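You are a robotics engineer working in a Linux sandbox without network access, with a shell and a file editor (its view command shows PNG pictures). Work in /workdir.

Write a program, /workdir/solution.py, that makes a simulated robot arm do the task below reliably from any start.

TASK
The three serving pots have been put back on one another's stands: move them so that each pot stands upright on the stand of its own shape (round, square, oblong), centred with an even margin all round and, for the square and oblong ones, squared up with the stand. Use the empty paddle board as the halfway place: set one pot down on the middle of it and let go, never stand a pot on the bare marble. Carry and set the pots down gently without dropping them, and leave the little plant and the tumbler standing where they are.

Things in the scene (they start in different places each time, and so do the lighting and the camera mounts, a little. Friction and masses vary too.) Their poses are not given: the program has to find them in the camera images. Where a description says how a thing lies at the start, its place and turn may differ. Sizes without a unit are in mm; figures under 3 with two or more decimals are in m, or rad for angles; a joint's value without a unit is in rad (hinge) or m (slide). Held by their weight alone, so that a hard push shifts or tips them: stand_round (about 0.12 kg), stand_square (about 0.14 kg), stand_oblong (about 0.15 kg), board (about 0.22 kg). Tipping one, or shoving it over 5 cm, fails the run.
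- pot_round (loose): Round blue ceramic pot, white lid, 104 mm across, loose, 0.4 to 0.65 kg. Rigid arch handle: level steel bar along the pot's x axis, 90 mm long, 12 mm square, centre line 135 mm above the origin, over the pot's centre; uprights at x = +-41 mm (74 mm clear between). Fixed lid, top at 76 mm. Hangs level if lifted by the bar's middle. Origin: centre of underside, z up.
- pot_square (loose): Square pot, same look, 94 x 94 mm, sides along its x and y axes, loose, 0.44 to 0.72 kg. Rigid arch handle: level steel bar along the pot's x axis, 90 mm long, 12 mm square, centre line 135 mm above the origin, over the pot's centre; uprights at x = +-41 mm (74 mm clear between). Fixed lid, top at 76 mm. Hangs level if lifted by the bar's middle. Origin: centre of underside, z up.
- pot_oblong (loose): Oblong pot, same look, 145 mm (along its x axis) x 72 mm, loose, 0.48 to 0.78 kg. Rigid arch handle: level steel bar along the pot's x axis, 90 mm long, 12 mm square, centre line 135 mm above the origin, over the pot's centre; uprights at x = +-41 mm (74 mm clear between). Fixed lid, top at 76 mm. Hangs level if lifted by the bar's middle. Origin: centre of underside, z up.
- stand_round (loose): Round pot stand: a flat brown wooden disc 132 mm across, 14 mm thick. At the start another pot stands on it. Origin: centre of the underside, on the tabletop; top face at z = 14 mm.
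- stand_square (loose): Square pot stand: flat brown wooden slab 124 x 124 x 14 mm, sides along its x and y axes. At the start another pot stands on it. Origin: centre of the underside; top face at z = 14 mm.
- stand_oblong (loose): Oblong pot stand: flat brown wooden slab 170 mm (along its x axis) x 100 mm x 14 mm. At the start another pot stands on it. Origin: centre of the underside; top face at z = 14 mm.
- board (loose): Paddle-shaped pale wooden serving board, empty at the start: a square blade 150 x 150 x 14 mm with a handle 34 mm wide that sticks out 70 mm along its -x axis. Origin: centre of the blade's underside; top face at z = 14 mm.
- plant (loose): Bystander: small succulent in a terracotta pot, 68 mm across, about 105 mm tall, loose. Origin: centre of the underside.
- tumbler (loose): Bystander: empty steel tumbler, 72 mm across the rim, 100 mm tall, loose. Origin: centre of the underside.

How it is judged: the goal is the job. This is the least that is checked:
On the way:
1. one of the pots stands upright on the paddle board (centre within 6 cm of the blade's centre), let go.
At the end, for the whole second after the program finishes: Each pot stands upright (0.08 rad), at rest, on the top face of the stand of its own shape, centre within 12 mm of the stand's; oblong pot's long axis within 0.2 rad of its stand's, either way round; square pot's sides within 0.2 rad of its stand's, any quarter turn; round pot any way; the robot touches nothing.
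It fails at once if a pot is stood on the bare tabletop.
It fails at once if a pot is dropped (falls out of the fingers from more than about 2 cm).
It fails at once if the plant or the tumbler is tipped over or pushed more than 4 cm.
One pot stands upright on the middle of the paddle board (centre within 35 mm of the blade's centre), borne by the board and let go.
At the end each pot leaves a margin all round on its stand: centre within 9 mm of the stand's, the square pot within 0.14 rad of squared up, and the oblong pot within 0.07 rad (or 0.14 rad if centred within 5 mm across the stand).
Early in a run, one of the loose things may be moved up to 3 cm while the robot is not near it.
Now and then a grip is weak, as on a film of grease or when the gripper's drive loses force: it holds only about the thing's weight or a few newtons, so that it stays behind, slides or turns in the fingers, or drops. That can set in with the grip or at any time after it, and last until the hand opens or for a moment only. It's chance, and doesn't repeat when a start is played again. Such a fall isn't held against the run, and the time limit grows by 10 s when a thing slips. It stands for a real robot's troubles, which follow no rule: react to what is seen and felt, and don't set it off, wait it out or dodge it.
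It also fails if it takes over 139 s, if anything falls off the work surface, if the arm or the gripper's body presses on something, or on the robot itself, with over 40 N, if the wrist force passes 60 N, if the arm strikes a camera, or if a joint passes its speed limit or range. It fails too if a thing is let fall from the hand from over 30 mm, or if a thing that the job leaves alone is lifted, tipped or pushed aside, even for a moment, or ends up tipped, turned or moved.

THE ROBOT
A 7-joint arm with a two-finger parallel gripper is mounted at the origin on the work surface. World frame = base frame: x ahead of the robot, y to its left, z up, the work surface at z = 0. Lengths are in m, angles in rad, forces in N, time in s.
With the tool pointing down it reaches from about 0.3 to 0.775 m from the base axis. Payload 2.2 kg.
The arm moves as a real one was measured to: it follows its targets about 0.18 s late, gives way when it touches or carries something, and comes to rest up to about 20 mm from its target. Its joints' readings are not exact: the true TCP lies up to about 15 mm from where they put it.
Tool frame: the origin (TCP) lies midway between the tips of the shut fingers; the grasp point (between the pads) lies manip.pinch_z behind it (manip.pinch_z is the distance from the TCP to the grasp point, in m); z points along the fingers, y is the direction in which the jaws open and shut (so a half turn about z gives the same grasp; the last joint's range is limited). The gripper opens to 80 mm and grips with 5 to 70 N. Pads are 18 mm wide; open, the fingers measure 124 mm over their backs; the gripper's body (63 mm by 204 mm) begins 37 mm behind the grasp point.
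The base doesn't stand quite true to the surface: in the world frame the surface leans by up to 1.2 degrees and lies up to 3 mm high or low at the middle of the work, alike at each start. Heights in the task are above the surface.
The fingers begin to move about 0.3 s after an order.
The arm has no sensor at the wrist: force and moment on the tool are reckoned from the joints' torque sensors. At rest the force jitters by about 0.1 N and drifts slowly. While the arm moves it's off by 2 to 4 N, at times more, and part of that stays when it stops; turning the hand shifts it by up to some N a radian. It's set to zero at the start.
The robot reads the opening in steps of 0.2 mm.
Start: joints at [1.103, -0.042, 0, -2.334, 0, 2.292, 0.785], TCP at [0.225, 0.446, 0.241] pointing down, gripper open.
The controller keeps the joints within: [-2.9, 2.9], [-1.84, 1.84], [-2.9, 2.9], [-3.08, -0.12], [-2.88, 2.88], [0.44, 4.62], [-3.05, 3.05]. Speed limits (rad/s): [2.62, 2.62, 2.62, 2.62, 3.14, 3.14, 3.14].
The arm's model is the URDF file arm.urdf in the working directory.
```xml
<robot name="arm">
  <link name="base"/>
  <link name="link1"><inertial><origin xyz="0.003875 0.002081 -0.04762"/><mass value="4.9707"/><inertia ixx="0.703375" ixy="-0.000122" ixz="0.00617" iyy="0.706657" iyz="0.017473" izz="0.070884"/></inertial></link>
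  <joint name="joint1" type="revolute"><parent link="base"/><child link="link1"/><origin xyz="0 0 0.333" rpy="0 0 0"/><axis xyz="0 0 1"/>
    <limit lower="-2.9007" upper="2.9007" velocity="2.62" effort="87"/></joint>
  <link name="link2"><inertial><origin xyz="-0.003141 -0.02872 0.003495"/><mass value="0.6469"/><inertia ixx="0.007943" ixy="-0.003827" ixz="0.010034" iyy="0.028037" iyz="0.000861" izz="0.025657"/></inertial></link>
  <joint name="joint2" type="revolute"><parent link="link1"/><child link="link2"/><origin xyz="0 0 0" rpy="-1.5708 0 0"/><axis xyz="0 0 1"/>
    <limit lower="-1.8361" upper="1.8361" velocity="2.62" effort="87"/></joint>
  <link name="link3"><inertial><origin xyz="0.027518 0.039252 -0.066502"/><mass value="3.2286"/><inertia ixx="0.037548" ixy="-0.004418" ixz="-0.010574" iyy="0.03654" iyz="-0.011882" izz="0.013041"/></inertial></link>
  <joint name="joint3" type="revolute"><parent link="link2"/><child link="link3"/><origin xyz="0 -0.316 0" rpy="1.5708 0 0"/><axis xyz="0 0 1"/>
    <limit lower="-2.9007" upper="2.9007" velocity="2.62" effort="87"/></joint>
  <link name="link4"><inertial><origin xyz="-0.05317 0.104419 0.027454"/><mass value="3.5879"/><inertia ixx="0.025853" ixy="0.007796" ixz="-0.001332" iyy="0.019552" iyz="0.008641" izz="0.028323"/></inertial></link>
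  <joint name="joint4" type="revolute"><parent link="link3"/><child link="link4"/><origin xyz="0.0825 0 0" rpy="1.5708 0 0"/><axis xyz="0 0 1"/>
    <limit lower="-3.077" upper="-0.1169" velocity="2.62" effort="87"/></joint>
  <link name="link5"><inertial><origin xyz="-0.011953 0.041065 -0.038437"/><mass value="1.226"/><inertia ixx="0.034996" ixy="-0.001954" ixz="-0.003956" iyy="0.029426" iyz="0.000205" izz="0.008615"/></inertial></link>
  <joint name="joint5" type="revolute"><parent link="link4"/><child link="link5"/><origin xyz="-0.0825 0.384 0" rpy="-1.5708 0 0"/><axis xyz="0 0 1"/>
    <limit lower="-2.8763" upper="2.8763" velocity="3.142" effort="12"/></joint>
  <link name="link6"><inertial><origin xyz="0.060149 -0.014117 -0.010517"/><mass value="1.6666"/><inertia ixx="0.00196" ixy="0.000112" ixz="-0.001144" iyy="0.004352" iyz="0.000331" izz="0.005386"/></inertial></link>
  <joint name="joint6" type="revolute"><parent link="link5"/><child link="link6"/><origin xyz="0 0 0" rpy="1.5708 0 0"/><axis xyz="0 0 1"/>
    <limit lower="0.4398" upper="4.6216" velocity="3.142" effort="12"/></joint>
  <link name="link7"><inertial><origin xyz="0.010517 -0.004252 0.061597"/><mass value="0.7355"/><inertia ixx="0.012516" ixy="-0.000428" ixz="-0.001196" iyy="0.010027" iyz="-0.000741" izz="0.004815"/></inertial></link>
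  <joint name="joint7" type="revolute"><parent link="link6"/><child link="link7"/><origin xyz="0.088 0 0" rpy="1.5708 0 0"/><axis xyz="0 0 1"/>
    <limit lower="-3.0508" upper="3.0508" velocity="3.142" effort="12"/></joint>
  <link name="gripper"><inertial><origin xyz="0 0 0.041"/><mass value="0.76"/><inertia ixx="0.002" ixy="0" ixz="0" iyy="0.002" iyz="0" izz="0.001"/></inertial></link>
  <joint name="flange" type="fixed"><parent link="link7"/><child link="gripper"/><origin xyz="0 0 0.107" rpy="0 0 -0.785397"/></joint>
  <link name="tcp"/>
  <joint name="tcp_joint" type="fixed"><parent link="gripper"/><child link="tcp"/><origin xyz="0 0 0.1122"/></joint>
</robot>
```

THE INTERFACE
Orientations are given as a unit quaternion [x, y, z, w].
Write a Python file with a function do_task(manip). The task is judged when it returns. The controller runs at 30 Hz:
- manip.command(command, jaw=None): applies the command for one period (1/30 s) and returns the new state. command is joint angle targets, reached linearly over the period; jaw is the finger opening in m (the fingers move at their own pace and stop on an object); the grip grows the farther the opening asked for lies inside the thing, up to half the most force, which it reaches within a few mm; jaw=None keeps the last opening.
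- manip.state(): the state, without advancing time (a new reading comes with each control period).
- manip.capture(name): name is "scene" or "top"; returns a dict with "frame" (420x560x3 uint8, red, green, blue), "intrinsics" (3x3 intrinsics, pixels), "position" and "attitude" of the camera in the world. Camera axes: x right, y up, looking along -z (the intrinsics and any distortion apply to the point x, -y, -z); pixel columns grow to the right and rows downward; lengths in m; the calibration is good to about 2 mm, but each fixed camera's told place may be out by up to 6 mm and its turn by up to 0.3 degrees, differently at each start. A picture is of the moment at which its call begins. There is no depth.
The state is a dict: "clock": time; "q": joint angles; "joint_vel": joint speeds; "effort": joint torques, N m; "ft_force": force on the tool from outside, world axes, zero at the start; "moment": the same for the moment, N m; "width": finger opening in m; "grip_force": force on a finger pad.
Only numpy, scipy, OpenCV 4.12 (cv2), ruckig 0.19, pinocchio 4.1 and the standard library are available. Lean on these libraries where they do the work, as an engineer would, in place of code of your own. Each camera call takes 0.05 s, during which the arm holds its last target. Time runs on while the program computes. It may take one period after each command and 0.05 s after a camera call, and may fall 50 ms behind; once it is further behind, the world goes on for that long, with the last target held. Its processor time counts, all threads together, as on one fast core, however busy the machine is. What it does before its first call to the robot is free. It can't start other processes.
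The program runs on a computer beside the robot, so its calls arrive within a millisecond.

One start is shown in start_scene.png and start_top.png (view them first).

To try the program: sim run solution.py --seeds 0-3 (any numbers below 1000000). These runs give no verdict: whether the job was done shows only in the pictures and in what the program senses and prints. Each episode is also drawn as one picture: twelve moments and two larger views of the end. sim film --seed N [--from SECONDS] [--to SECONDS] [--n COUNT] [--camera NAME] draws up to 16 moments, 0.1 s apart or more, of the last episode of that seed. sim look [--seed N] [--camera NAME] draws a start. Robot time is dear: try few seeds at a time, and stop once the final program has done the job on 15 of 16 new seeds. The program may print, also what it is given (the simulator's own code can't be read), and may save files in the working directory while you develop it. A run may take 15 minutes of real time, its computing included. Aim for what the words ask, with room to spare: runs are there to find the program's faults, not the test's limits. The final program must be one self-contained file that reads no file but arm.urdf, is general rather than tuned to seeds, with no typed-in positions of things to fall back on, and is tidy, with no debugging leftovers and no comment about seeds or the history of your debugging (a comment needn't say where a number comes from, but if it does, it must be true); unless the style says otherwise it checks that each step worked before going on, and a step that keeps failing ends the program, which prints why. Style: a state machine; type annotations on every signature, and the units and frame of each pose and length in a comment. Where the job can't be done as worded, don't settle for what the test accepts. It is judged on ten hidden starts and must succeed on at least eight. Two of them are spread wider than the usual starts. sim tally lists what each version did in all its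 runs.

View /workdir/start_scene.png

View /workdir/start_top.png

```bash
cd /workdir; ls -la; sim --help; nproc; python3 -c "import sys; print(sys.version)"; python3 -m pip list 2>/dev/null
```

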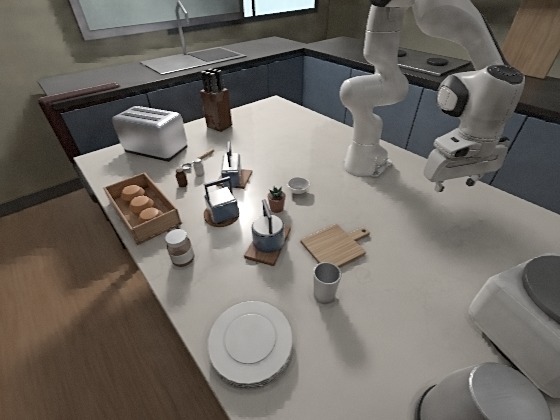

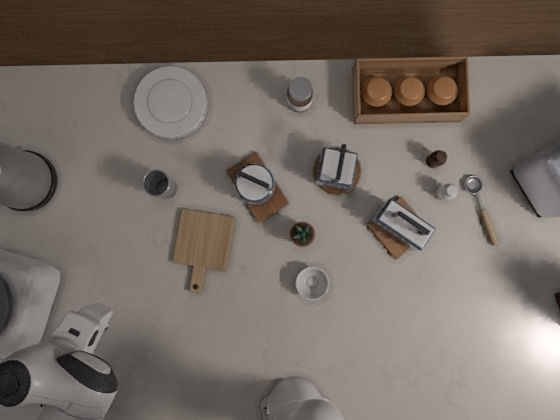

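```text
total 608
drwxr-xr-x  3 agent agent   4096 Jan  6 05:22 .
drwxr-xr-x 23 root  root    4096 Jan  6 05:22 ..
-rw-r--r--  1 agent agent   3568 Jan  1  1970 arm.urdf
drwxr-xr-x  2 agent agent   4096 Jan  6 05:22 pics
-rw-r--r--  1 agent agent 319036 Jan  1  1970 start_scene.png
-rw-r--r--  1 agent agent 285271 Jan  1  1970 start_top.png
usage: sim [-h] {run,look,film,tally} ...

positional arguments:
  {run,look,film,tally}

options:
  -h, --help            show this help message and exit
4
3.13.15 (main, Aug  5 2026, 12:25:43) [GCC 15.3.0]
```

```bash
cd /workdir; for c in run look film tally; do sim $c --help; done; ls pics; cat arm.urdf | head -5; python3 -c "
import cv2
a=cv2.imread('start_top.png');b=cv2.imread('start_scene.png')
cv2.imwrite('/tmp/a.png',cv2.resize(a[120:310,130:460],None,fx=4,fy=4,interpolation=cv2.INTER_CUBIC))
cv2.imwrite('/tmp/b.png',cv2.resize(b[130:310,160:390],None,fx=5,fy=5,interpolation=cv2.INTER_CUBIC))
"; python3 -c "import matplotlib"
```

View /tmp/a.png

View /tmp/b.png

```text
usage: sim run [-h] [--seeds SEEDS] [--film] program

positional arguments:
  program

options:
  -h, --help     show this help message and exit
  --seeds SEEDS
  --film
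usage: sim look [-h] [--seed SEED] [--camera CAMERA]

options:
  -h, --help       show this help message and exit
  --seed SEED
  --camera CAMERA
usage: sim film [-h] [--seed SEED] [--from START] [--to STOP] [--n N]
                [--camera CAMERA]

options:
  -h, --help       show this help message and exit
  --seed SEED
  --from START
  --to STOP
  --n N
  --camera CAMERA
usage: sim tally [-h] [program]

positional arguments:
  program

options:
  -h, --help  show this help message and exit
<robot name="arm">
  <link name="base"/>
  <link name="link1"><inertial><origin xyz="0.003875 0.002081 -0.04762"/><mass value="4.9707"/><inertia ixx="0.703375" ixy="-0.000122" ixz="0.00617" iyy="0.706657" iyz="0.017473" izz="0.070884"/></inertial></link>
  <joint name="joint1" type="revolute"><parent link="base"/><child link="link1"/><origin xyz="0 0 0.333" rpy="0 0 0"/><axis xyz="0 0 1"/>
    <limit lower="-2.9007" upper="2.9007" velocity="2.62" effort="87"/></joint>
Traceback (most recent call last):
  File "<string>", line 1, in <module>
    import matplotlib
ModuleNotFoundError: No module named 'matplotlib'
```

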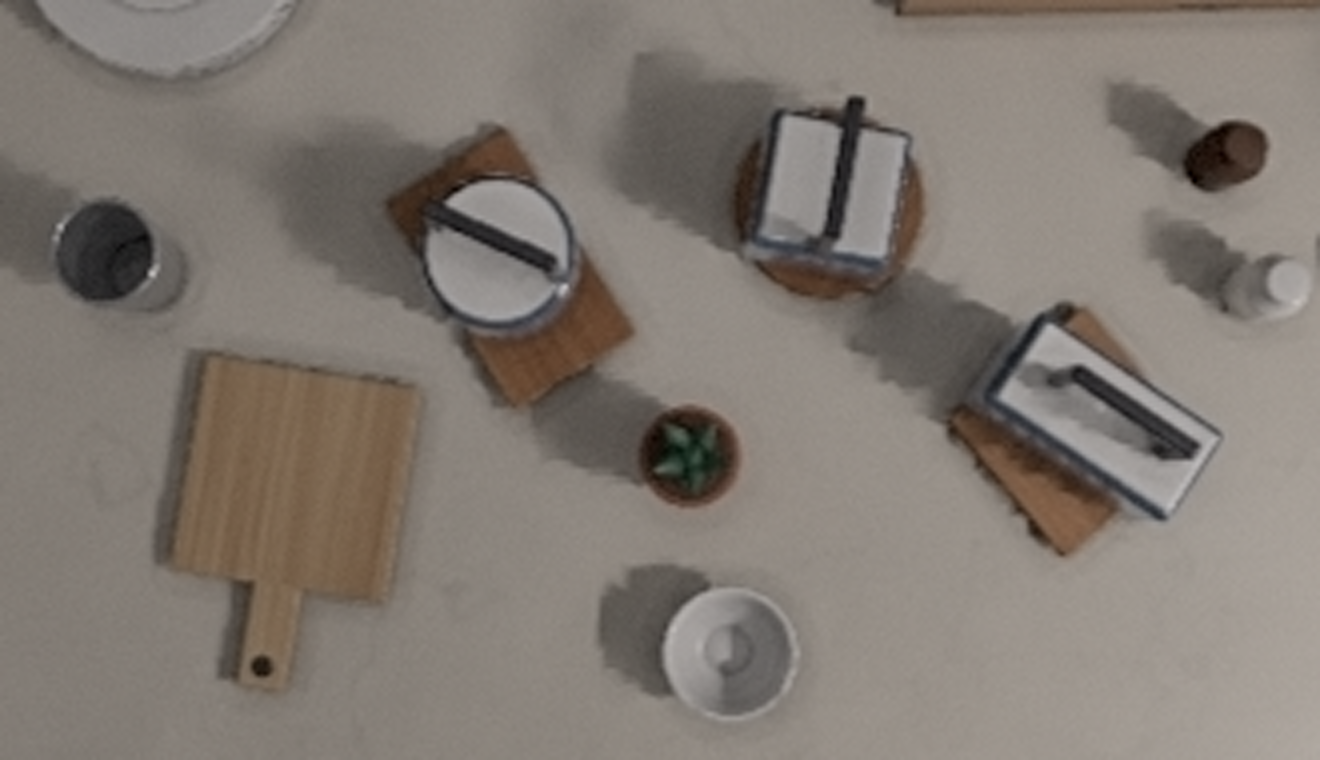

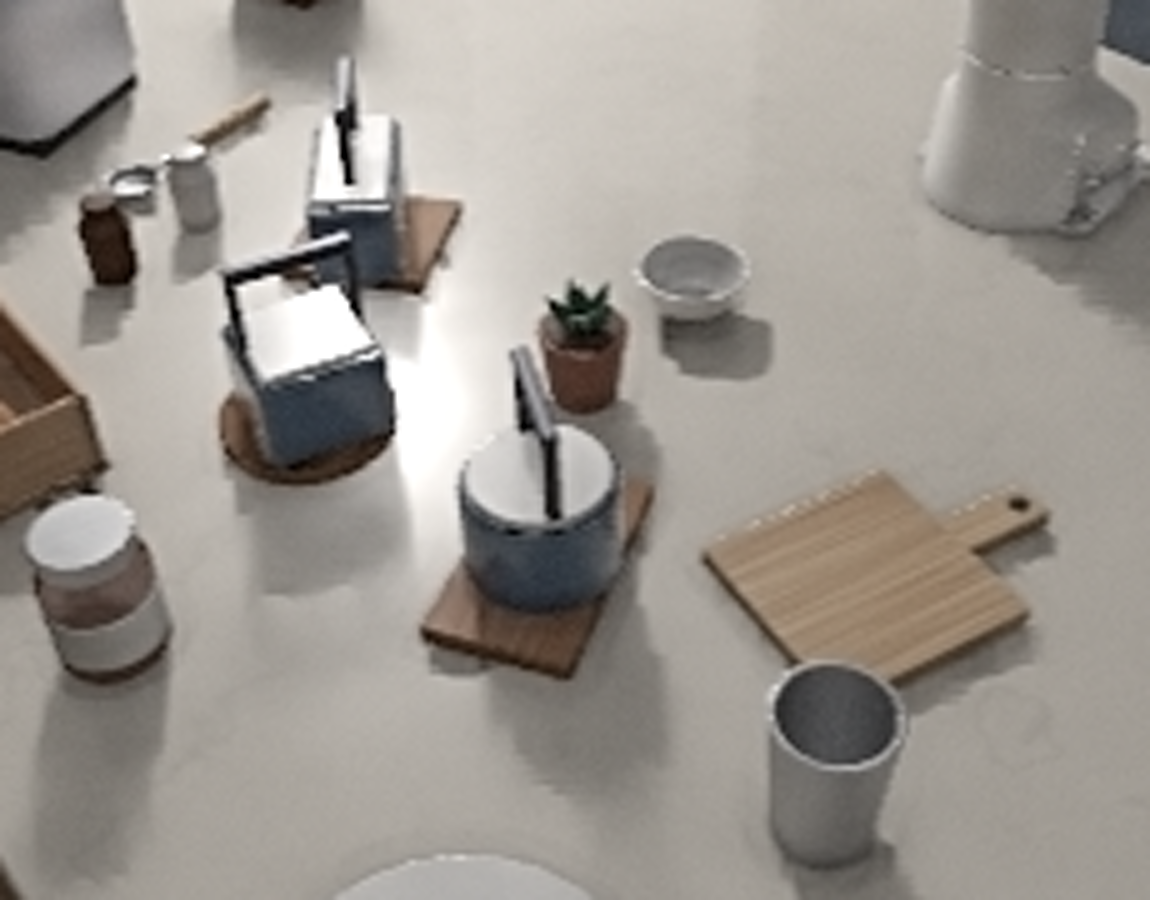

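```bash
cd /workdir; mkdir -p dev data; cat > dev/grab.py <<'E'
import pickle, time, numpy as np, os
def do_task(manip):
    s=manip.state()
    print(s, manip.pinch_z, [a for a in dir(manip) if not a.startswith('_')])
    d={n:manip.capture(n) for n in ('scene','top')}
    for n in d: print(n,{k:(v if k!='frame' else v.shape) for k,v in d[n].items()})
    d2={n:manip.capture(n) for n in ('scene','top')}
    pickle.dump((d,d2),open('/workdir/data/grab_%d.pkl'%time.time_ns(),'wb'))
E
time sim run dev/grab.py --seeds 0-1; ls data pics; time sim look --seed 2; ls pics
```

```text
seed 0: ran (1.5 s)
  peaks (forces smoothed over 0.04 s; joint_speed as a share of its limit): {'wrist_N': 0.02, 'joint_speed': 0.0}
  printed:
    {'clock': 0.0, 'q': array([ 1.10289647e+00, -3.85792871e-02,  1.06766215e-04, -2.33561404e+00,
            1.77782549e-08,  2.29248225e+00,  7.85406828e-01]), 'joint_vel': array([-3.20000575e-03, -1.26777144e-03, -2.83103582e-03, -1.79513782e-05,
            1.65303885e-03,  4.96110186e-03,  4.05258308e-04]), 'effort': array([ -0.13634757, -27.59018442,  -0.17566242,  20.99381143,
             0.46061472,   2.37775522,  -0.04303483]), 'ft_force': array([0., 0., 0.]), 'moment': array([-0.00252094, -0.00163064, -0.00379189]), 'grip_force': 0.0, 'width': 0.0804} 0.0088 ['Unreachable', 'capture', 'command', 'pinch_z', 'state']
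    scene {'frame': (420, 560, 3), 'intrinsics': array([[298.17411931,   0.        , 279.15739926],
           [  0.        , 298.17411931, 211.52207555],
           [  0.        ,   0.        ,   1.        ]]), 'position': array([0.97546689, 0.61698852, 0.73658131]), 'attitude': array([0.14021243, 0.37801314, 0.86472217, 0.2995031 ])}
    top {'frame': (420, 560, 3), 'intrinsics': array([[432.9198537 ,   0.        , 284.06710986],
           [  0.        , 432.9198537 , 218.72231267],
           [  0.        ,   0.        ,   1.        ]]), 'position': array([ 0.41033462, -0.0018532 ,  1.18186451]), 'attitude': array([-0.03299715,  0.02527168,  0.70924973, -0.70373103])}
seed 1: ran (1.5 s)
  peaks (forces smoothed over 0.04 s; joint_speed as a share of its limit): {'wrist_N': 0.02, 'joint_speed': 0.0}
  printed:
    {'clock': 0.0, 'q': array([ 1.10290074e+00, -3.85753687e-02,  1.00803484e-04, -2.33561829e+00,
            1.22558813e-06,  2.29249356e+00,  7.85398377e-01]), 'joint_vel': array([-2.73616169e-03, -8.97735942e-05,  3.22071086e-03,  2.72612735e-03,
            2.05120572e-03,  2.55338905e-03,  1.31401337e-03]), 'effort': array([ -0.13582762, -27.58631551,  -0.1738025 ,  20.99841693,
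             0.46406109,   2.37924116,  -0.0430954 ]), 'ft_force': array([0., 0., 0.]), 'moment': array([ 0.00374187, -0.00856124,  0.00253293]), 'grip_force': 0.0, 'width': 0.0804} 0.0088 ['Unreachable', 'capture', 'command', 'pinch_z', 'state']
    scene {'frame': (420, 560, 3), 'intrinsics': array([[298.17411931,   0.        , 279.15739926],
           [  0.        , 298.17411931, 211.52207555],
           [  0.        ,   0.        ,   1.        ]]), 'position': array([0.97828307, 0.59608762, 0.69792666]), 'attitude': array([0.14596911, 0.38008349, 0.85869554, 0.3112419 ])}
    top {'frame': (420, 560, 3), 'intrinsics': array([[432.9198537 ,   0.        , 284.06710986],
           [  0.        , 432.9198537 , 218.72231267],
           [  0.        ,   0.        ,   1.        ]]), 'position': array([0.39281611, 0.00843806, 1.20305247]), 'attitude': array([-0.03782911,  0.02724916,  0.71366286, -0.69893617])}
2 run
data:
grab_1799212959379031281.pkl
grab_1799212959388476718.pkl

pics:
picture: /workdir/pics/look_1.png
look_1.png

real	0m2.188s
user	0m0.017s
sys	0m0.009s

real	0m1.230s
user	0m0.020s
sys	0m0.004s
```

```bash
cd /workdir; for s in 3 4 5 6 7 8 9 10 11 12 13 14; do sim look --seed $s --camera top; done; python3 -c "
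import cv2,glob
for f in sorted(glob.glob('pics/*')): print(f,cv2.imread(f).shape)"; sim tally
```

View /workdir/pics/look_1.png

```text
picture: /workdir/pics/look_2.png
picture: /workdir/pics/look_3.png
picture: /workdir/pics/look_4.png
picture: /workdir/pics/look_5.png
picture: /workdir/pics/look_6.png
picture: /workdir/pics/look_7.png
picture: /workdir/pics/look_8.png
picture: /workdir/pics/look_9.png
picture: /workdir/pics/look_10.png
picture: /workdir/pics/look_11.png
picture: /workdir/pics/look_12.png
picture: /workdir/pics/look_13.png
pics/look_1.png (420, 560, 3)
pics/look_10.png (420, 560, 3)
pics/look_11.png (420, 560, 3)
pics/look_12.png (420, 560, 3)
pics/look_13.png (420, 560, 3)
pics/look_2.png (420, 560, 3)
pics/look_3.png (420, 560, 3)
pics/look_4.png (420, 560, 3)
pics/look_5.png (420, 560, 3)
pics/look_6.png (420, 560, 3)
pics/look_7.png (420, 560, 3)
pics/look_8.png (420, 560, 3)
pics/look_9.png (420, 560, 3)
version 1, dev/grab.py: 2 runs, on seeds 0-1; peak wrist force 0 N, highest fall 0 mm, largest shift of a thing to be left alone 0 mm
The program as it stands hasn't run.
```

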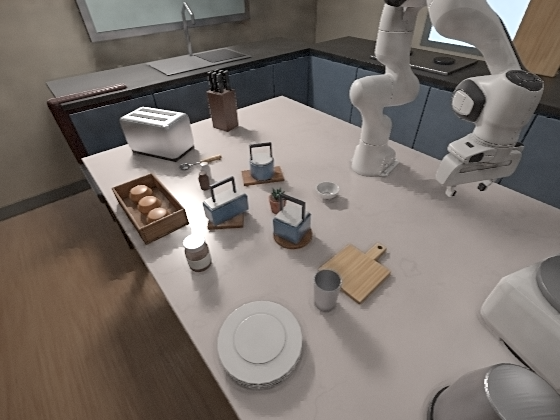

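```bash
cd /workdir; python3 -c "
import cv2,numpy as np
ims=[cv2.imread(f'pics/look_{i}.png')[50:350,90:520] for i in range(2,14)]
m=np.vstack([np.hstack(ims[i*3:i*3+3]) for i in range(4)])
cv2.imwrite('/tmp/m.png',cv2.resize(m,None,fx=1.4,fy=1.4,interpolation=cv2.INTER_CUBIC))"
```

View /tmp/m.png

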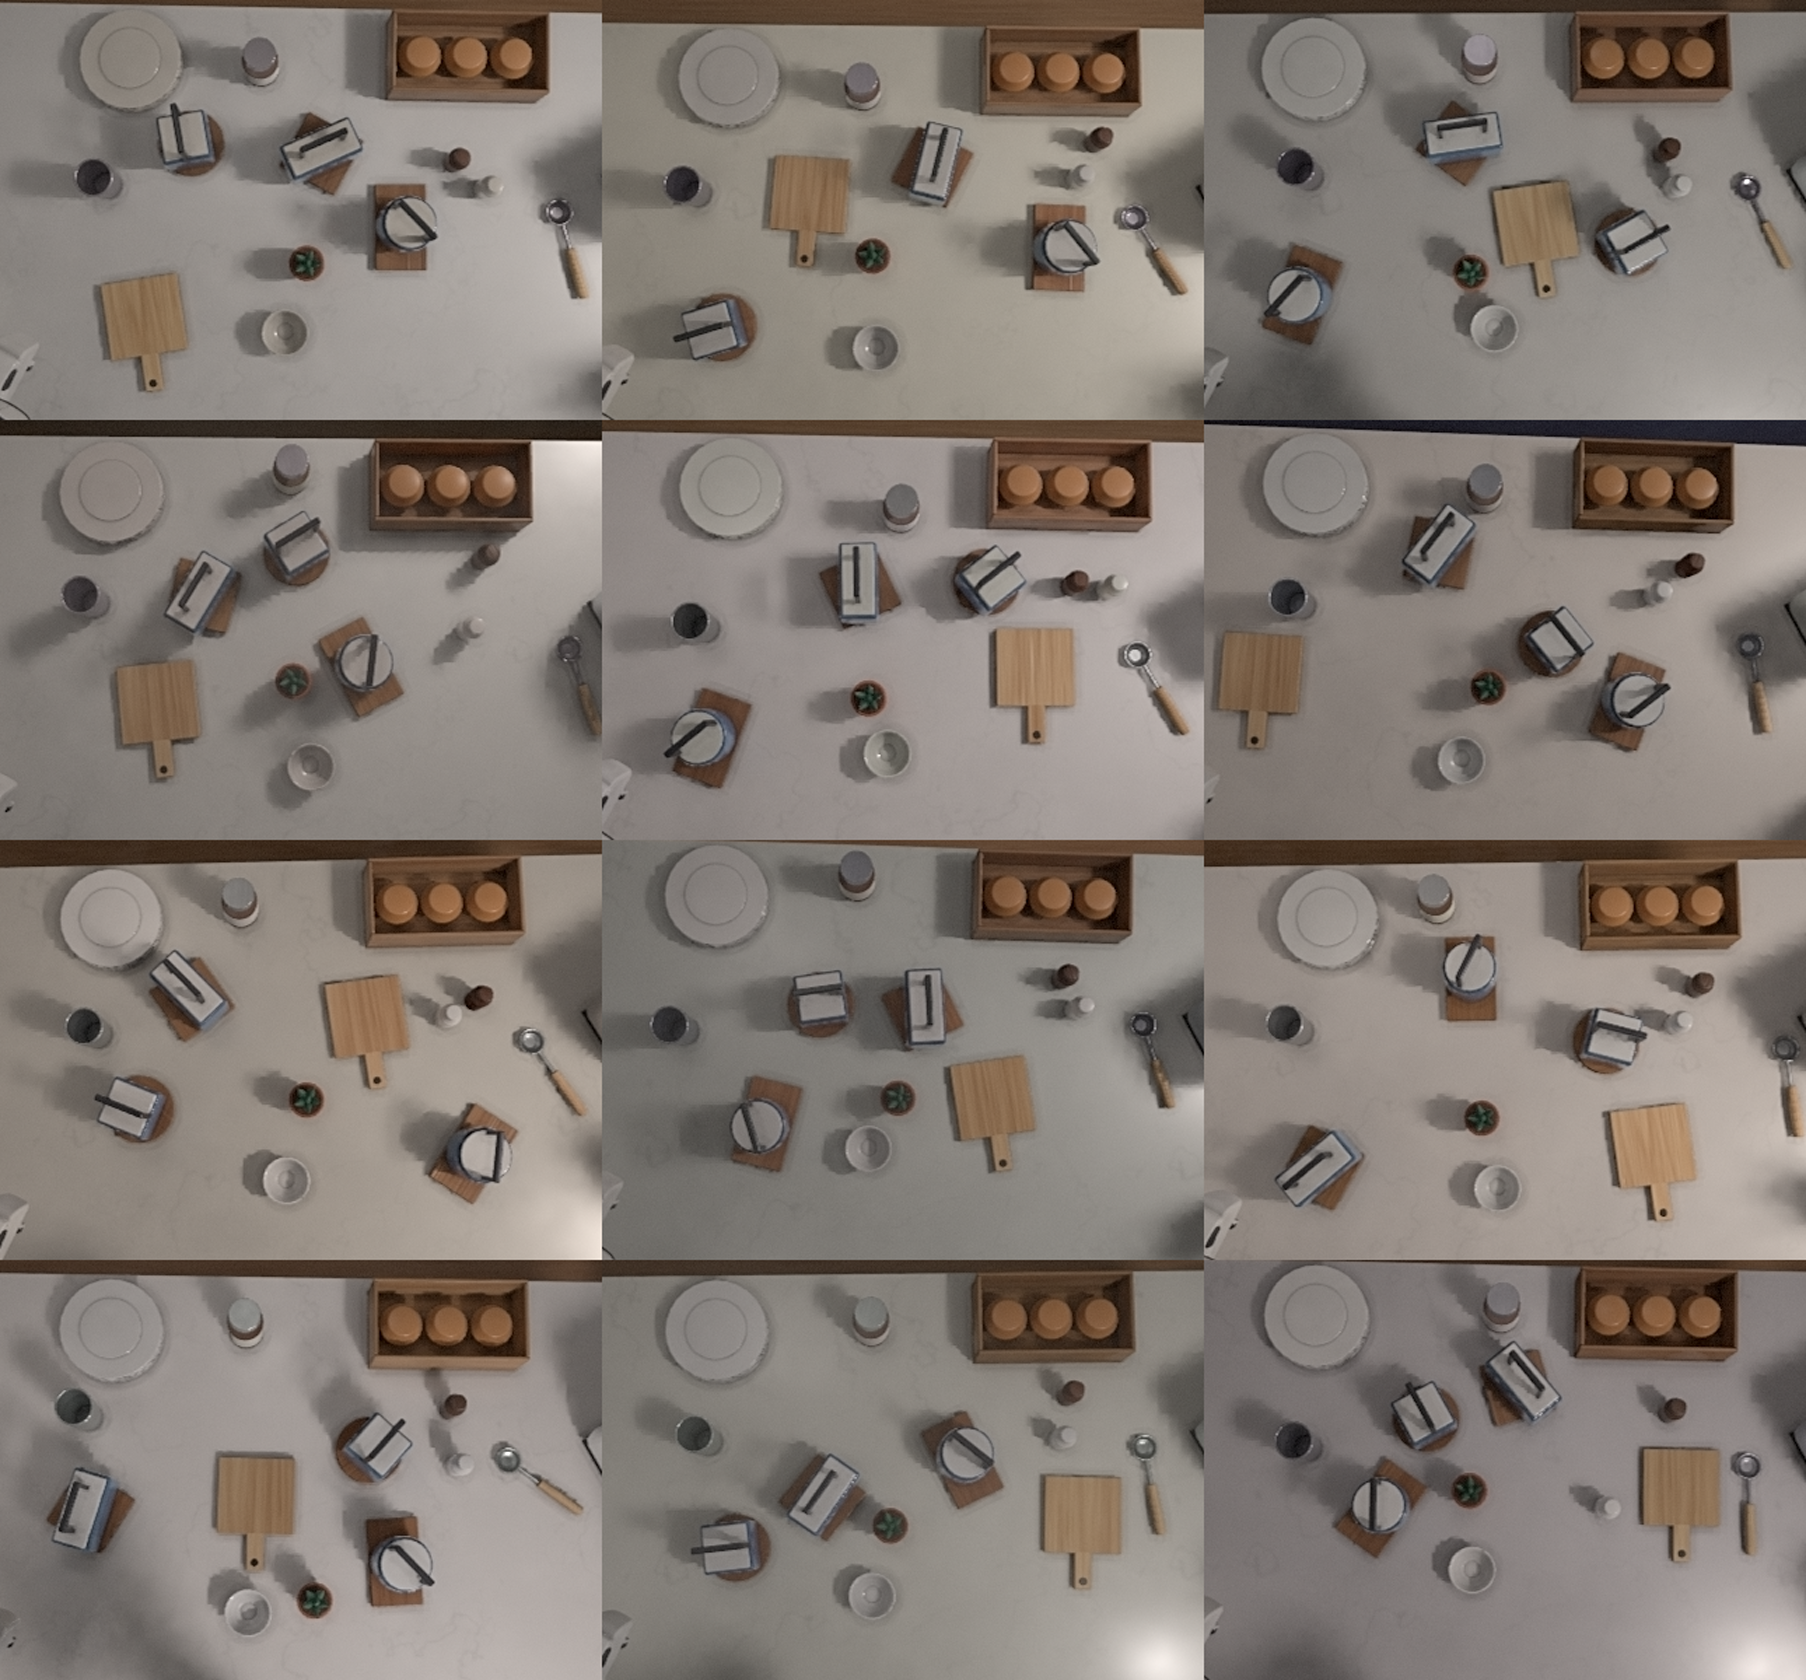

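```bash
cd /workdir; sim run dev/grab.py --seeds 2-13 | grep -c ran; cat > dev/arm1.py <<'E'
import pickle, time, numpy as np, pinocchio as pin
M=pin.buildModelFromUrdf('arm.urdf'); D=M.createData(); F=M.getFrameId('tcp')
def fk(q):
    pin.framesForwardKinematics(M,D,q); return D.oMf[F].copy()
def ik(p,yaw,q):
    c,s=np.cos(yaw),np.sin(yaw); R=np.array([[c,s,0],[s,-c,0],[0,0,-1.]])
    q=q.copy(); idx=[0,1,3,4,5,6]
    for i in range(20):
        T=fk(q); e=np.r_[p-T.translation,pin.log3(R@T.rotation.T)]
        if np.abs(e).max()<1e-6: break
        J=pin.computeFrameJacobian(M,D,q,F,pin.LOCAL_WORLD_ALIGNED)[:,idx]
        q[idx]+=np.linalg.solve(J,e)
    return q
def do_task(m):
    log=[];caps=[]
    s=m.state(); q=s['q'].copy(); q[2]=0
    T=fk(q); cur=np.r_[T.translation,np.arctan2(T.rotation[1,0],T.rotation[0,0])]
    print(cur)
    def cmd(qc,jaw=None,tag=''):
        s=m.command(qc,jaw); log.append((qc.copy(),jaw,tag,s)); return s
    def cap(tag): caps.append((tag,m.state(),{n:m.capture(n) for n in('scene','top')}))
    def go(t,dur,hold=1.0):
        nonlocal q,cur
        t=np.array(t,float);n=int(dur*30)
        for i in range(1,n+1):
            u=i/n;u=u**3*(10-15*u+6*u*u);x=cur+(t-cur)*u
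            q=ik(x[:3],x[3],q);cmd(q,tag='move')
        cur=t
        for i in range(int(hold*30)): s=cmd(q,tag='hold')
        print(t,'err mm',np.round(1e3*(fk(s['q']).translation-t[:3]),1),'dq',np.round(s['q']-q,4),'f',np.round(s['ft_force'],2))
    cap('start')
    for t in [(0.45,0.25,0.22,0.5),(0.6,0.0,0.22,-0.7),(0.42,-0.3,0.22,0.3)]:
        go(t,2.0)
        cap('open')
        for i in range(40): cmd(q,0.0,'close')
        cap('shut')
        for i in range(5): cmd(q,0.08,'open')
    # slow small moves
    go((0.45,-0.3,0.22,0.3),3,0.5); go((0.45,-0.27,0.22,0.3),3,0.5); go((0.45,-0.27,0.19,0.3),3,0.5); go((0.45,-0.27,0.22,0.3),3,0.5)
    go((0.45,-0.27,0.22,0.6),3,0.5)
    pickle.dump((log,caps),open('/workdir/data/arm1_%d.pkl'%time.time_ns(),'wb'))
E
sim run dev/arm1.py --seeds 0-1
```

```text
12
seed 0: ran (33.0 s)
  peaks (forces smoothed over 0.04 s; joint_speed as a share of its limit): {'wrist_N': 1.04, 'joint_speed': 0.48}
  printed:
    [0.22511763 0.44549732 0.23903216 1.10288693]
    [0.45 0.25 0.22 0.5 ] err mm [-7.8 -3.4 -3.7] dq [ 0.0067 -0.0125 -0.0052 -0.0246  0.      0.0029 -0.0071] f [ 3.73 -1.64 -1.09]
    [ 0.6   0.    0.22 -0.7 ] err mm [-6.   0.  -5.2] dq [ 0.0066 -0.013  -0.0064 -0.036   0.      0.0317 -0.0223] f [  5.94 -10.09  -0.79]
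    [ 0.42 -0.3   0.22  0.3 ] err mm [ 1.6  0.2 -6.6] dq [ 0.0096  0.0228 -0.0073  0.0146  0.     -0.0109  0.0197] f [ 5.79 -2.91 -0.27]
    [ 0.45 -0.3   0.22  0.3 ] err mm [-8.6  2.5 -3.3] dq [-0.0019 -0.0171 -0.0031 -0.0323  0.      0.014  -0.0125] f [ 4.58 -3.86 -0.32]
    [ 0.45 -0.27  0.22  0.3 ] err mm [ 1.1 -4.5 -7.4] dq [-0.0031  0.026  -0.0031  0.0148  0.      0.0002 -0.0263] f [ 5.63 -3.27 -0.34]
    [ 0.45 -0.27  0.19  0.3 ] err mm [-4.2 -1.3 -0.4] dq [-0.0031 -0.0016 -0.0031  0.0003  0.     -0.0149 -0.0262] f [ 5.35 -3.38 -0.86]
    [ 0.45 -0.27  0.22  0.3 ] err mm [ -2.9  -2.1 -10.8] dq [-0.0031  0.0121 -0.0031 -0.0181  0.      0.0355 -0.0261] f [ 4.43 -2.72 -0.44]
    [ 0.45 -0.27  0.22  0.6 ] err mm [ -1.7  -0.1 -10.8] dq [ 0.0006  0.0121 -0.0025 -0.0181  0.      0.0353  0.0171] f [ 3.81 -1.9  -0.04]
seed 1: ran (33.0 s)
  peaks (forces smoothed over 0.04 s; joint_speed as a share of its limit): {'wrist_N': 1.05, 'joint_speed': 0.48}
  printed:
    [0.22511577 0.44549866 0.23902936 1.10289886]
    [0.45 0.25 0.22 0.5 ] err mm [-7.8 -3.4 -3.7] dq [ 0.0067 -0.0125 -0.0052 -0.0246  0.      0.0029 -0.0071] f [-3.63  0.49 -0.69]
    [ 0.6   0.    0.22 -0.7 ] err mm [-6.   0.  -5.2] dq [ 0.0066 -0.013  -0.0064 -0.036   0.      0.0317 -0.0223] f [-7.73  2.23  0.66]
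    [ 0.42 -0.3   0.22  0.3 ] err mm [ 1.6  0.2 -6.6] dq [ 0.0096  0.0228 -0.0072  0.0146  0.     -0.0109  0.0197] f [-3.76 -1.02 -0.45]
    [ 0.45 -0.3   0.22  0.3 ] err mm [-8.6  2.5 -3.3] dq [-0.0019 -0.0171 -0.0031 -0.0323  0.      0.014  -0.0125] f [-4.26 -0.05  0.06]
    [ 0.45 -0.27  0.22  0.3 ] err mm [ 1.1 -4.5 -7.4] dq [-0.0031  0.026  -0.0031  0.0148  0.      0.0002 -0.0263] f [-3.38 -2.03  0.38]
    [ 0.45 -0.27  0.19  0.3 ] err mm [-4.2 -1.3 -0.3] dq [-0.0031 -0.0016 -0.0031  0.0003  0.     -0.0149 -0.0261] f [-3.93 -0.42 -0.11]
    [ 0.45 -0.27  0.22  0.3 ] err mm [ -2.9  -2.1 -10.8] dq [-0.0031  0.0121 -0.0031 -0.0181  0.      0.0355 -0.0262] f [-3.83 -0.4  -0.45]
    [ 0.45 -0.27  0.22  0.6 ] err mm [ -1.7  -0.1 -10.8] dq [ 0.0006  0.0121 -0.0025 -0.0181  0.      0.0353  0.0171] f [-2.66 -1.15 -0.29]
seed 0 drawn, picture: /workdir/pics/film_16_0.png
seed 1 drawn, picture: /workdir/pics/film_16_1.png
2 run
```

```bash
cd /workdir; cat > dev/util.py <<'E'
import numpy as np, cv2
from scipy.spatial.transform import Rotation as Ro
def proj(c,P):
    R=Ro.from_quat(c['attitude']).as_matrix()@np.diag([1,-1,-1]); X=(np.atleast_2d(P)-c['position'])@R
    u=X@c['intrinsics'].T; return u[:,:2]/u[:,2:]
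def plot(series,fn,t=None,w=1500,h=220):
    ims=[];cols=[(200,0,0),(0,140,0),(0,0,220),(150,0,150),(0,150,150),(120,120,0),(0,0,0)]
    for name,Y in series:
        Y=np.asarray(Y,float);Y=Y.reshape(len(Y),-1);im=np.full((h,w,3),255,np.uint8);lo,hi=np.nanmin(Y),np.nanmax(Y)+1e-9
        tt=np.arange(len(Y)) if t is None else np.asarray(t)
        X=(tt-tt[0])/(tt[-1]-tt[0])*(w-60)+55
        for v in np.linspace(lo,hi,5):
            y=int(h-10-(v-lo)/(hi-lo)*(h-25));cv2.line(im,(55,y),(w,y),(225,225,225));cv2.putText(im,'%.3g'%v,(0,y),0,.35,(0,0,0))
        if lo<0<hi: y=int(h-10-(0-lo)/(hi-lo)*(h-25));cv2.line(im,(55,y),(w,y),(150,150,150))
        for v in np.linspace(tt[0],tt[-1],15):
            x=int((v-tt[0])/(tt[-1]-tt[0])*(w-60)+55);cv2.putText(im,'%.1f'%v,(x-10,h-1),0,.33,(0,0,0))
        for k in range(Y.shape[1]):
            cv2.polylines(im,[np.c_[X,h-10-(Y[:,k]-lo)/(hi-lo)*(h-25)].astype(np.int32)],False,cols[k%7],1,cv2.LINE_AA)
        cv2.putText(im,name,(70,14),0,.5,(0,0,0));ims.append(im)
    cv2.imwrite(fn,np.vstack(ims))
E
cat > /tmp/v.py <<'E'
import sys;sys.path.insert(0,'dev')
from util import *;from arm1 import fk
import pickle,glob
rows=[]
for f in sorted(glob.glob('data/arm1_*')):
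    log,caps=pickle.load(open(f,'rb'))
    for n,r in (('scene',35),('top',70)):
        row=[]
        for tag,s,c in caps[1:]:
            T=fk(s['q']);u=proj(c[n],T.translation)[0];x,y=int(u[0])-r,int(u[1])-r-(12 if n=='scene' else 0)
            im=cv2.copyMakeBorder(c[n]['frame'],100,100,100,100,0)[y+100:y+100+2*r,x+100:x+100+2*r,::-1];k=315/(2*r)
            im=cv2.resize(im,(315,315),interpolation=cv2.INTER_CUBIC)
            cv2.circle(im,(int((u[0]-x+.5)*k),int((u[1]-y+.5)*k)),3,(0,0,255),-1);row.append(im)
        rows.append(np.hstack(row))
cv2.imwrite('/tmp/a.png',np.vstack(rows))
t=[l[3]['clock'] for l in log]
P=np.array([fk(l[3]['q']).translation for l in log]);C=np.array([fk(l[0]).translation for l in log])
plot([('pos err',1e3*(P-C)),('dq',[l[3]['q']-l[0] for l in log]),('qv',[l[3]['joint_vel'] for l in log]),('f',[l[3]['ft_force'] for l in log]),('mom',[l[3]['moment'] for l in log]),('w',[l[3]['width'] for l in log]),('gf',[l[3]['grip_force'] for l in log])],'/tmp/b.png',t,h=190)
E
python3 /tmp/v.py
```

View /tmp/a.png

View /tmp/b.png

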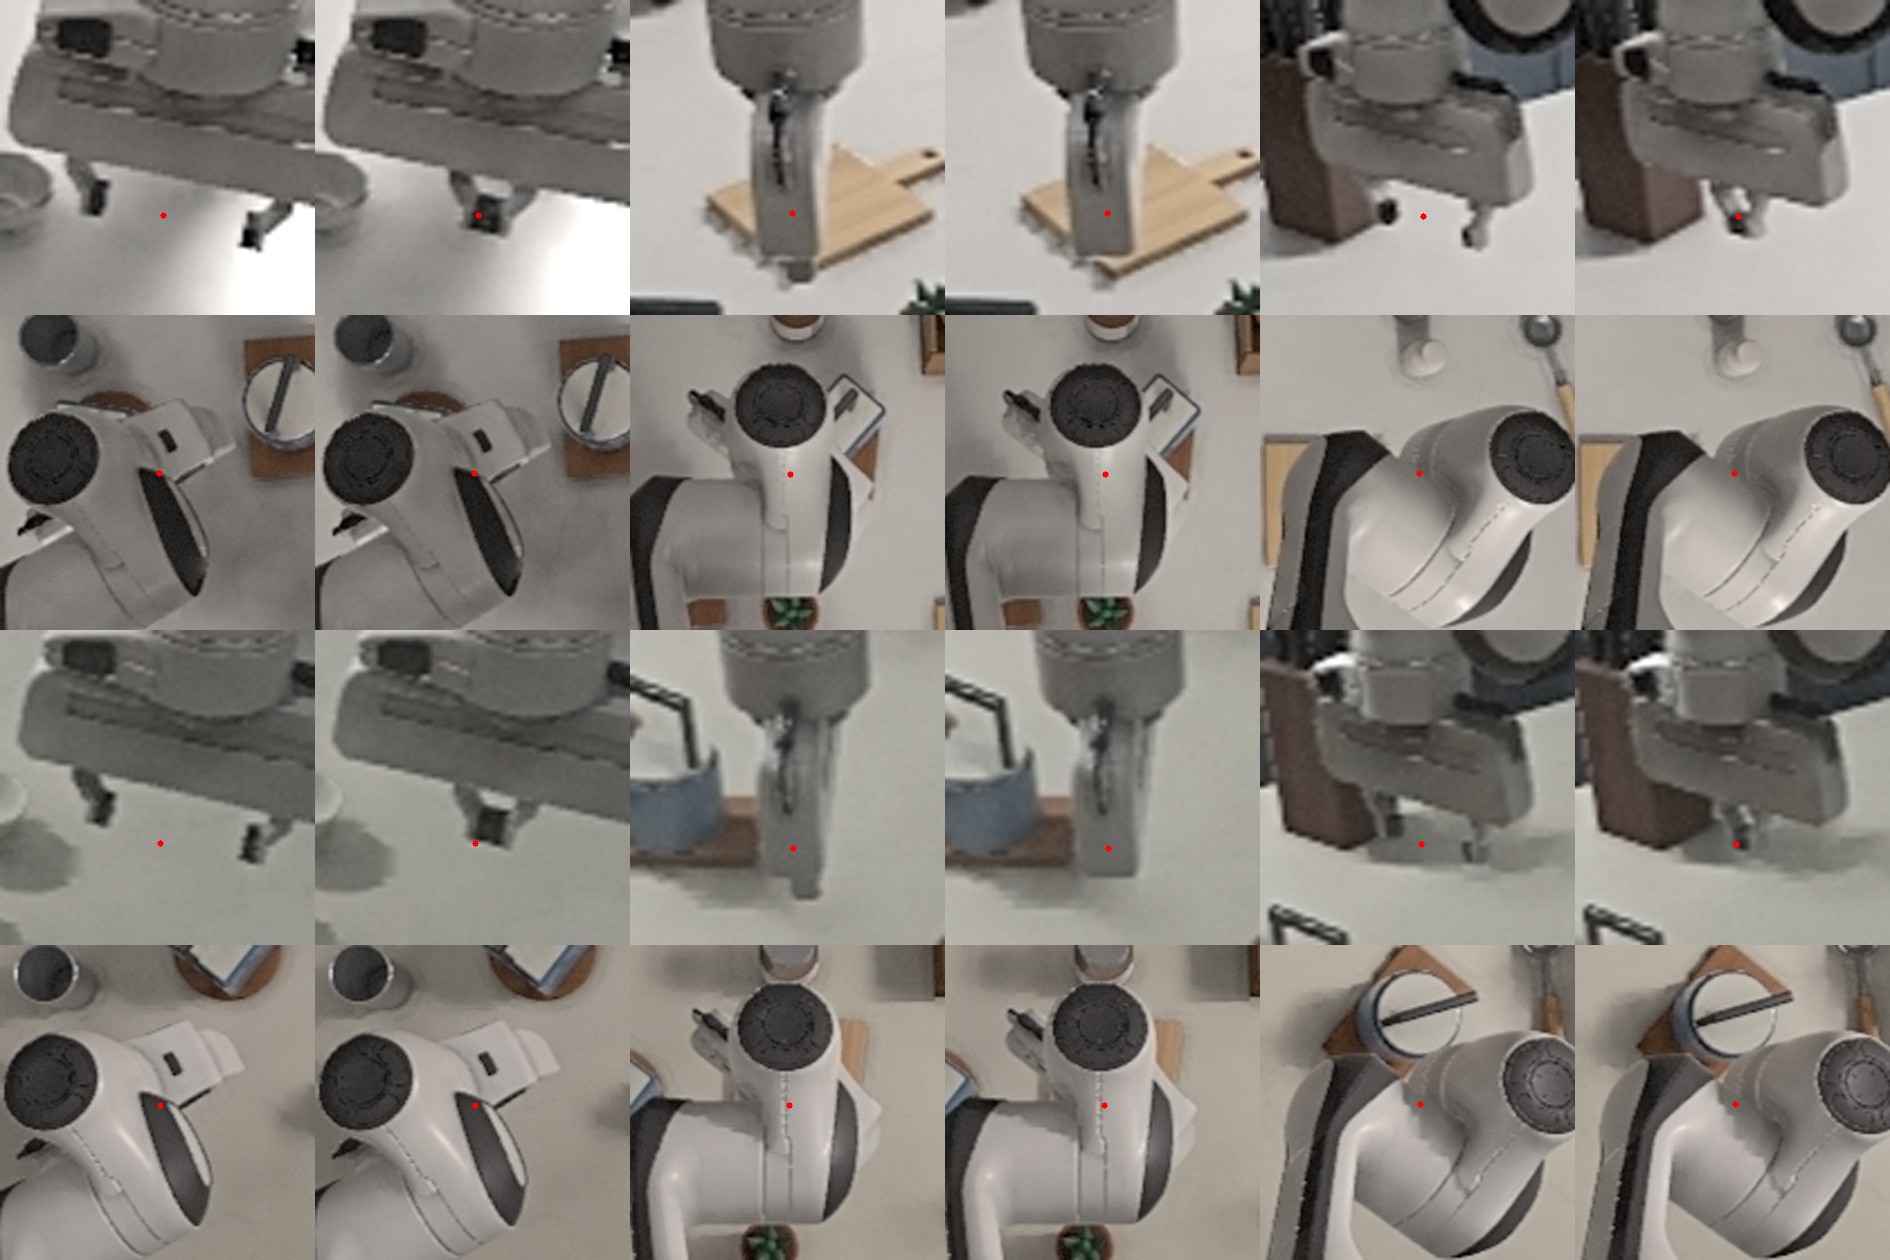

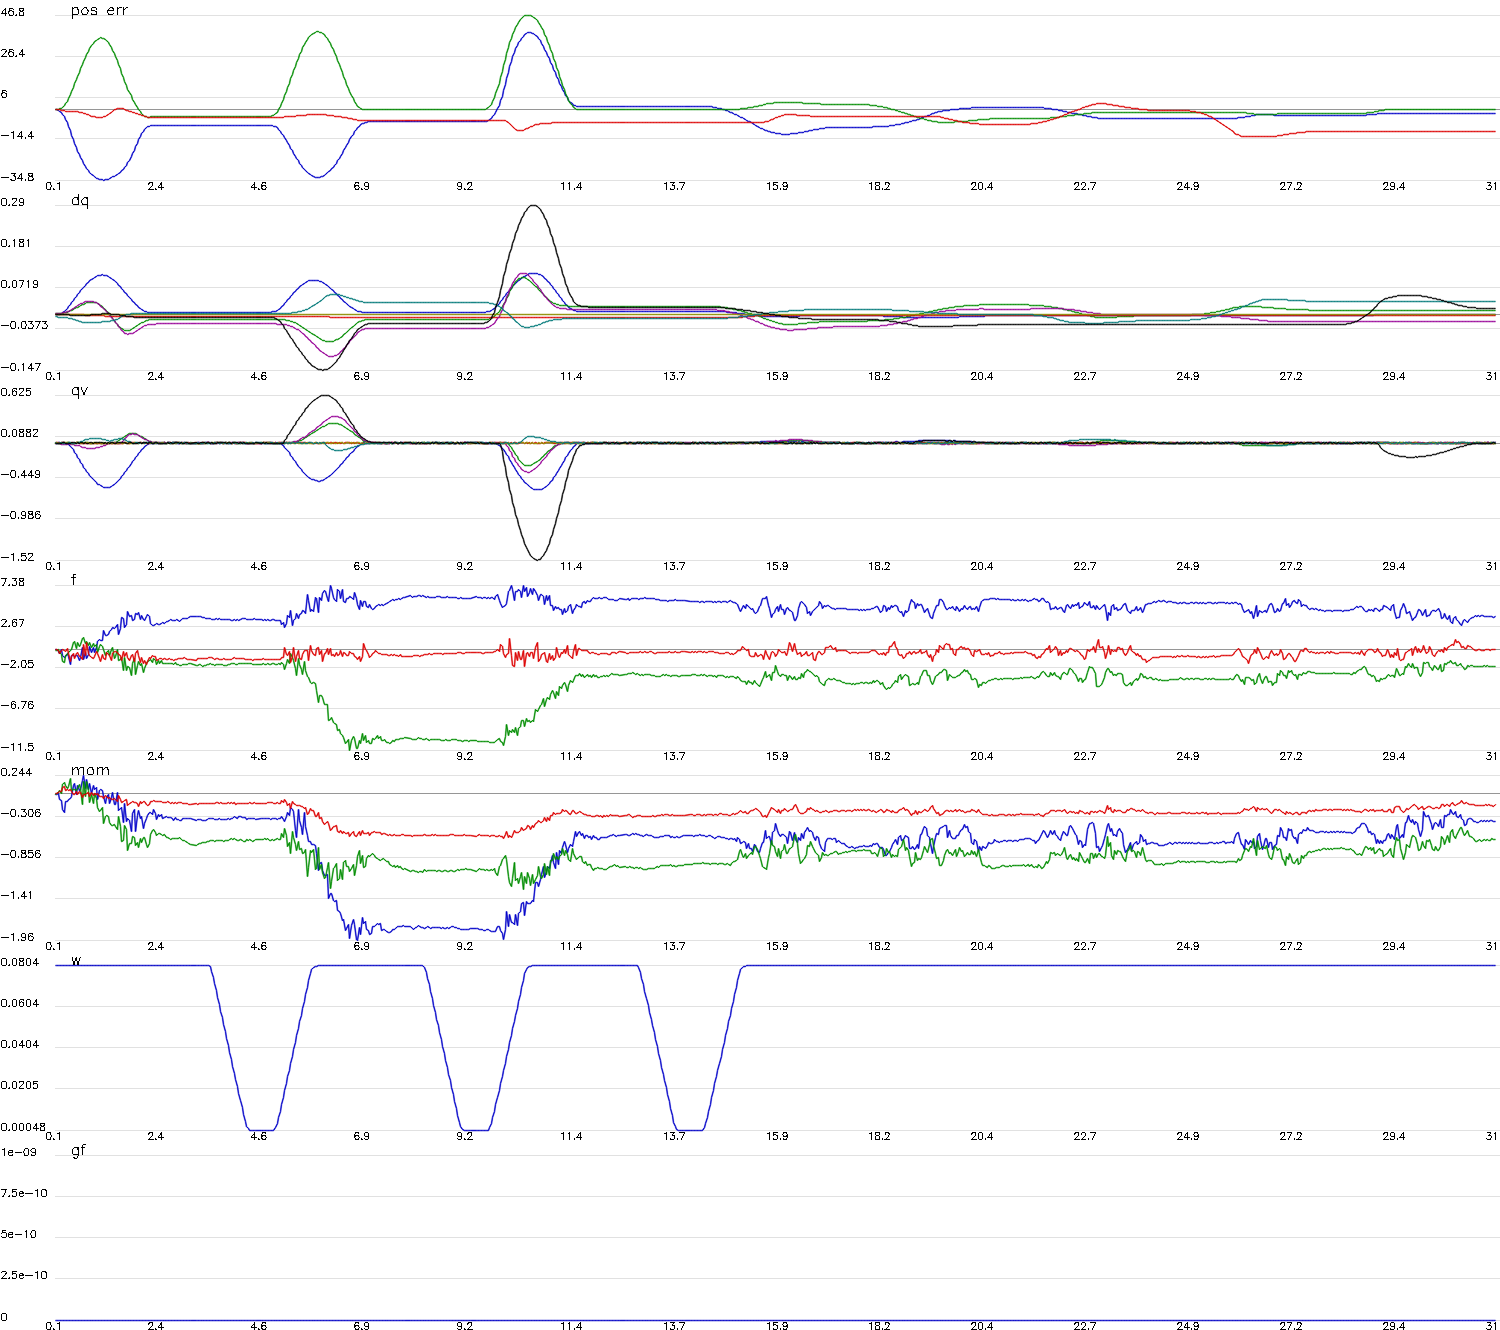

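```bash
cd /workdir; cat > /tmp/id.py <<'E'
import sys;sys.path.insert(0,'dev')
from util import *;from arm1 import *
import pickle,glob
np.set_printoptions(precision=3,suppress=True,linewidth=160)
log,caps=pickle.load(open(sorted(glob.glob('data/arm1_*'))[0],'rb'))
t=np.array([l[3]['clock'] for l in log]);Q=np.array([l[3]['q'] for l in log]);C=np.array([l[0] for l in log]);V=np.array([l[3]['joint_vel'] for l in log]);E=np.array([l[3]['effort'] for l in log])
Vn=np.gradient(Q,t,axis=0);A=np.gradient(Vn,t,axis=0)
print(np.unique(np.round(np.diff(t),4)), Q[60:66])
Js=np.array([pin.computeFrameJacobian(M,D,q,M.getFrameId('gripper'),pin.LOCAL_WORLD_ALIGNED).copy() for q in Q])
dyn=np.array([pin.rnea(M,D,q,v,a).copy()-pin.computeGeneralizedGravity(M,D,q) for q,v,a in zip(Q,Vn,A)])
G=np.array([pin.computeGeneralizedGravity(M,D,q).copy() for q in Q])
for delay in (0,0.016,0.033,0.05,0.066,0.08,0.1):
    Cd=np.array([np.interp(t-delay,t,C[:,j]) for j in range(7)]).T;e=Cd-Q
    rows=[];y=[]
    for i in range(len(t)):
        J=Js[i];Pt=J[:3].T@J[:3];Pr=J[3:].T@J[3:]
        for j in (0,1,3,5,6):
            if abs(Vn[i,j])<0.01: continue
            r=np.zeros(7*5+4);r[j]=e[i,j];r[7+j]=-Vn[i,j];r[14+j]=-np.sign(Vn[i,j]);r[21+j]=1;r[28+j]=-A[i,j]
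            r[35]=(Pt@e[i])[j];r[36]=(Pr@e[i])[j];r[37]=-(Pt@Vn[i])[j];r[38]=-(Pr@Vn[i])[j]
            rows.append(r);y.append(dyn[i,j])
    R=np.array(rows);y=np.array(y)
    Kq=np.array([40,30,50,25,35,25,10.]);y2=y-R[:,:7]@Kq
    x=np.linalg.lstsq(R[:,7:],y2,rcond=None)[0];print(delay,np.std(R[:,7:]@x-y2),'\n',x[:28].reshape(4,7),x[28:])
plot([('eff-g',E-G),('dyn',dyn)],'/tmp/b.png',t,h=300)
E
python3 /tmp/id.py
```

```text
[0.033 0.033 0.133 0.133] [[ 0.515  0.017 -0.005 -2.332 -0.     2.34   0.785]
 [ 0.514  0.019 -0.005 -2.331 -0.     2.34   0.785]
 [ 0.514  0.02  -0.005 -2.33   0.     2.34   0.785]
 [ 0.514  0.02  -0.005 -2.33   0.     2.34   0.785]
 [ 0.514  0.021 -0.005 -2.329  0.     2.34   0.785]
 [ 0.514  0.021 -0.005 -2.329  0.     2.34   0.785]]
0 0.08511866804923739 
 [[ 7.751  7.098 -0.     6.957 -0.     3.475  1.828]
 [ 0.668  0.897 -0.     0.8    0.     0.567  0.384]
 [ 0.287  0.917 -0.    -0.94  -0.     0.065 -0.064]
 [ 0.504  0.457 -0.     0.547  0.     0.273  0.187]] [233.242   7.335  30.89    1.29 ]
0.016 0.07558861912427492 
 [[ 6.805  6.788  0.     6.537  0.     3.249  1.64 ]
 [ 0.678  0.943 -0.     0.83  -0.     0.565  0.408]
 [ 0.27   1.024 -0.    -1.032 -0.     0.037 -0.062]
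 [ 0.4    0.417 -0.     0.432  0.     0.238  0.156]] [264.038   8.866  33.369   1.483]
0.033 0.06621256909144835 
 [[ 5.691  6.481  0.     6.061 -0.     3.043  1.436]
 [ 0.68   0.988 -0.     0.86   0.     0.564  0.435]
 [ 0.247  1.135  0.    -1.13  -0.     0.009 -0.059]
 [ 0.243  0.368  0.     0.295  0.     0.209  0.117]] [296.513  10.576  35.433   1.657]
0.05 0.05961086852869118 
 [[ 4.495  6.152 -0.     5.541  0.     2.859  1.232]
 [ 0.678  1.017  0.     0.879 -0.     0.562  0.455]
 [ 0.225  1.216 -0.    -1.204 -0.    -0.013 -0.056]
 [ 0.078  0.301  0.     0.16   0.     0.189  0.079]] [321.225  11.89   35.707   1.71 ]
0.066 0.05698555350244663 
 [[ 3.345  5.83  -0.     5.047 -0.     2.702  1.047]
 [ 0.662  1.026  0.     0.886  0.     0.557  0.463]
 [ 0.198  1.261 -0.    -1.246 -0.    -0.024 -0.053]
 [-0.127  0.218  0.     0.023  0.     0.176  0.039]] [335.817  12.582  34.556   1.648]
0.08 0.05776039715550366 
 [[ 2.398  5.512  0.     4.61  -0.     2.551  0.893]
 [ 0.642  1.018  0.     0.881  0.     0.552  0.461]
 [ 0.177  1.266  0.    -1.253  0.    -0.025 -0.051]
 [-0.285  0.13  -0.    -0.084  0.     0.165  0.01 ]] [339.207  12.629  32.054   1.499]
0.1 0.06345968121636036 
 [[ 1.184  5.019 -0.     4.021 -0.     2.308  0.689]
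 [ 0.598  0.982 -0.     0.857 -0.     0.541  0.441]
 [ 0.142  1.222 -0.    -1.218  0.    -0.013 -0.049]
 [-0.54  -0.021  0.    -0.234  0.     0.15  -0.029]] [329.353  11.795  26.908   1.185]
```

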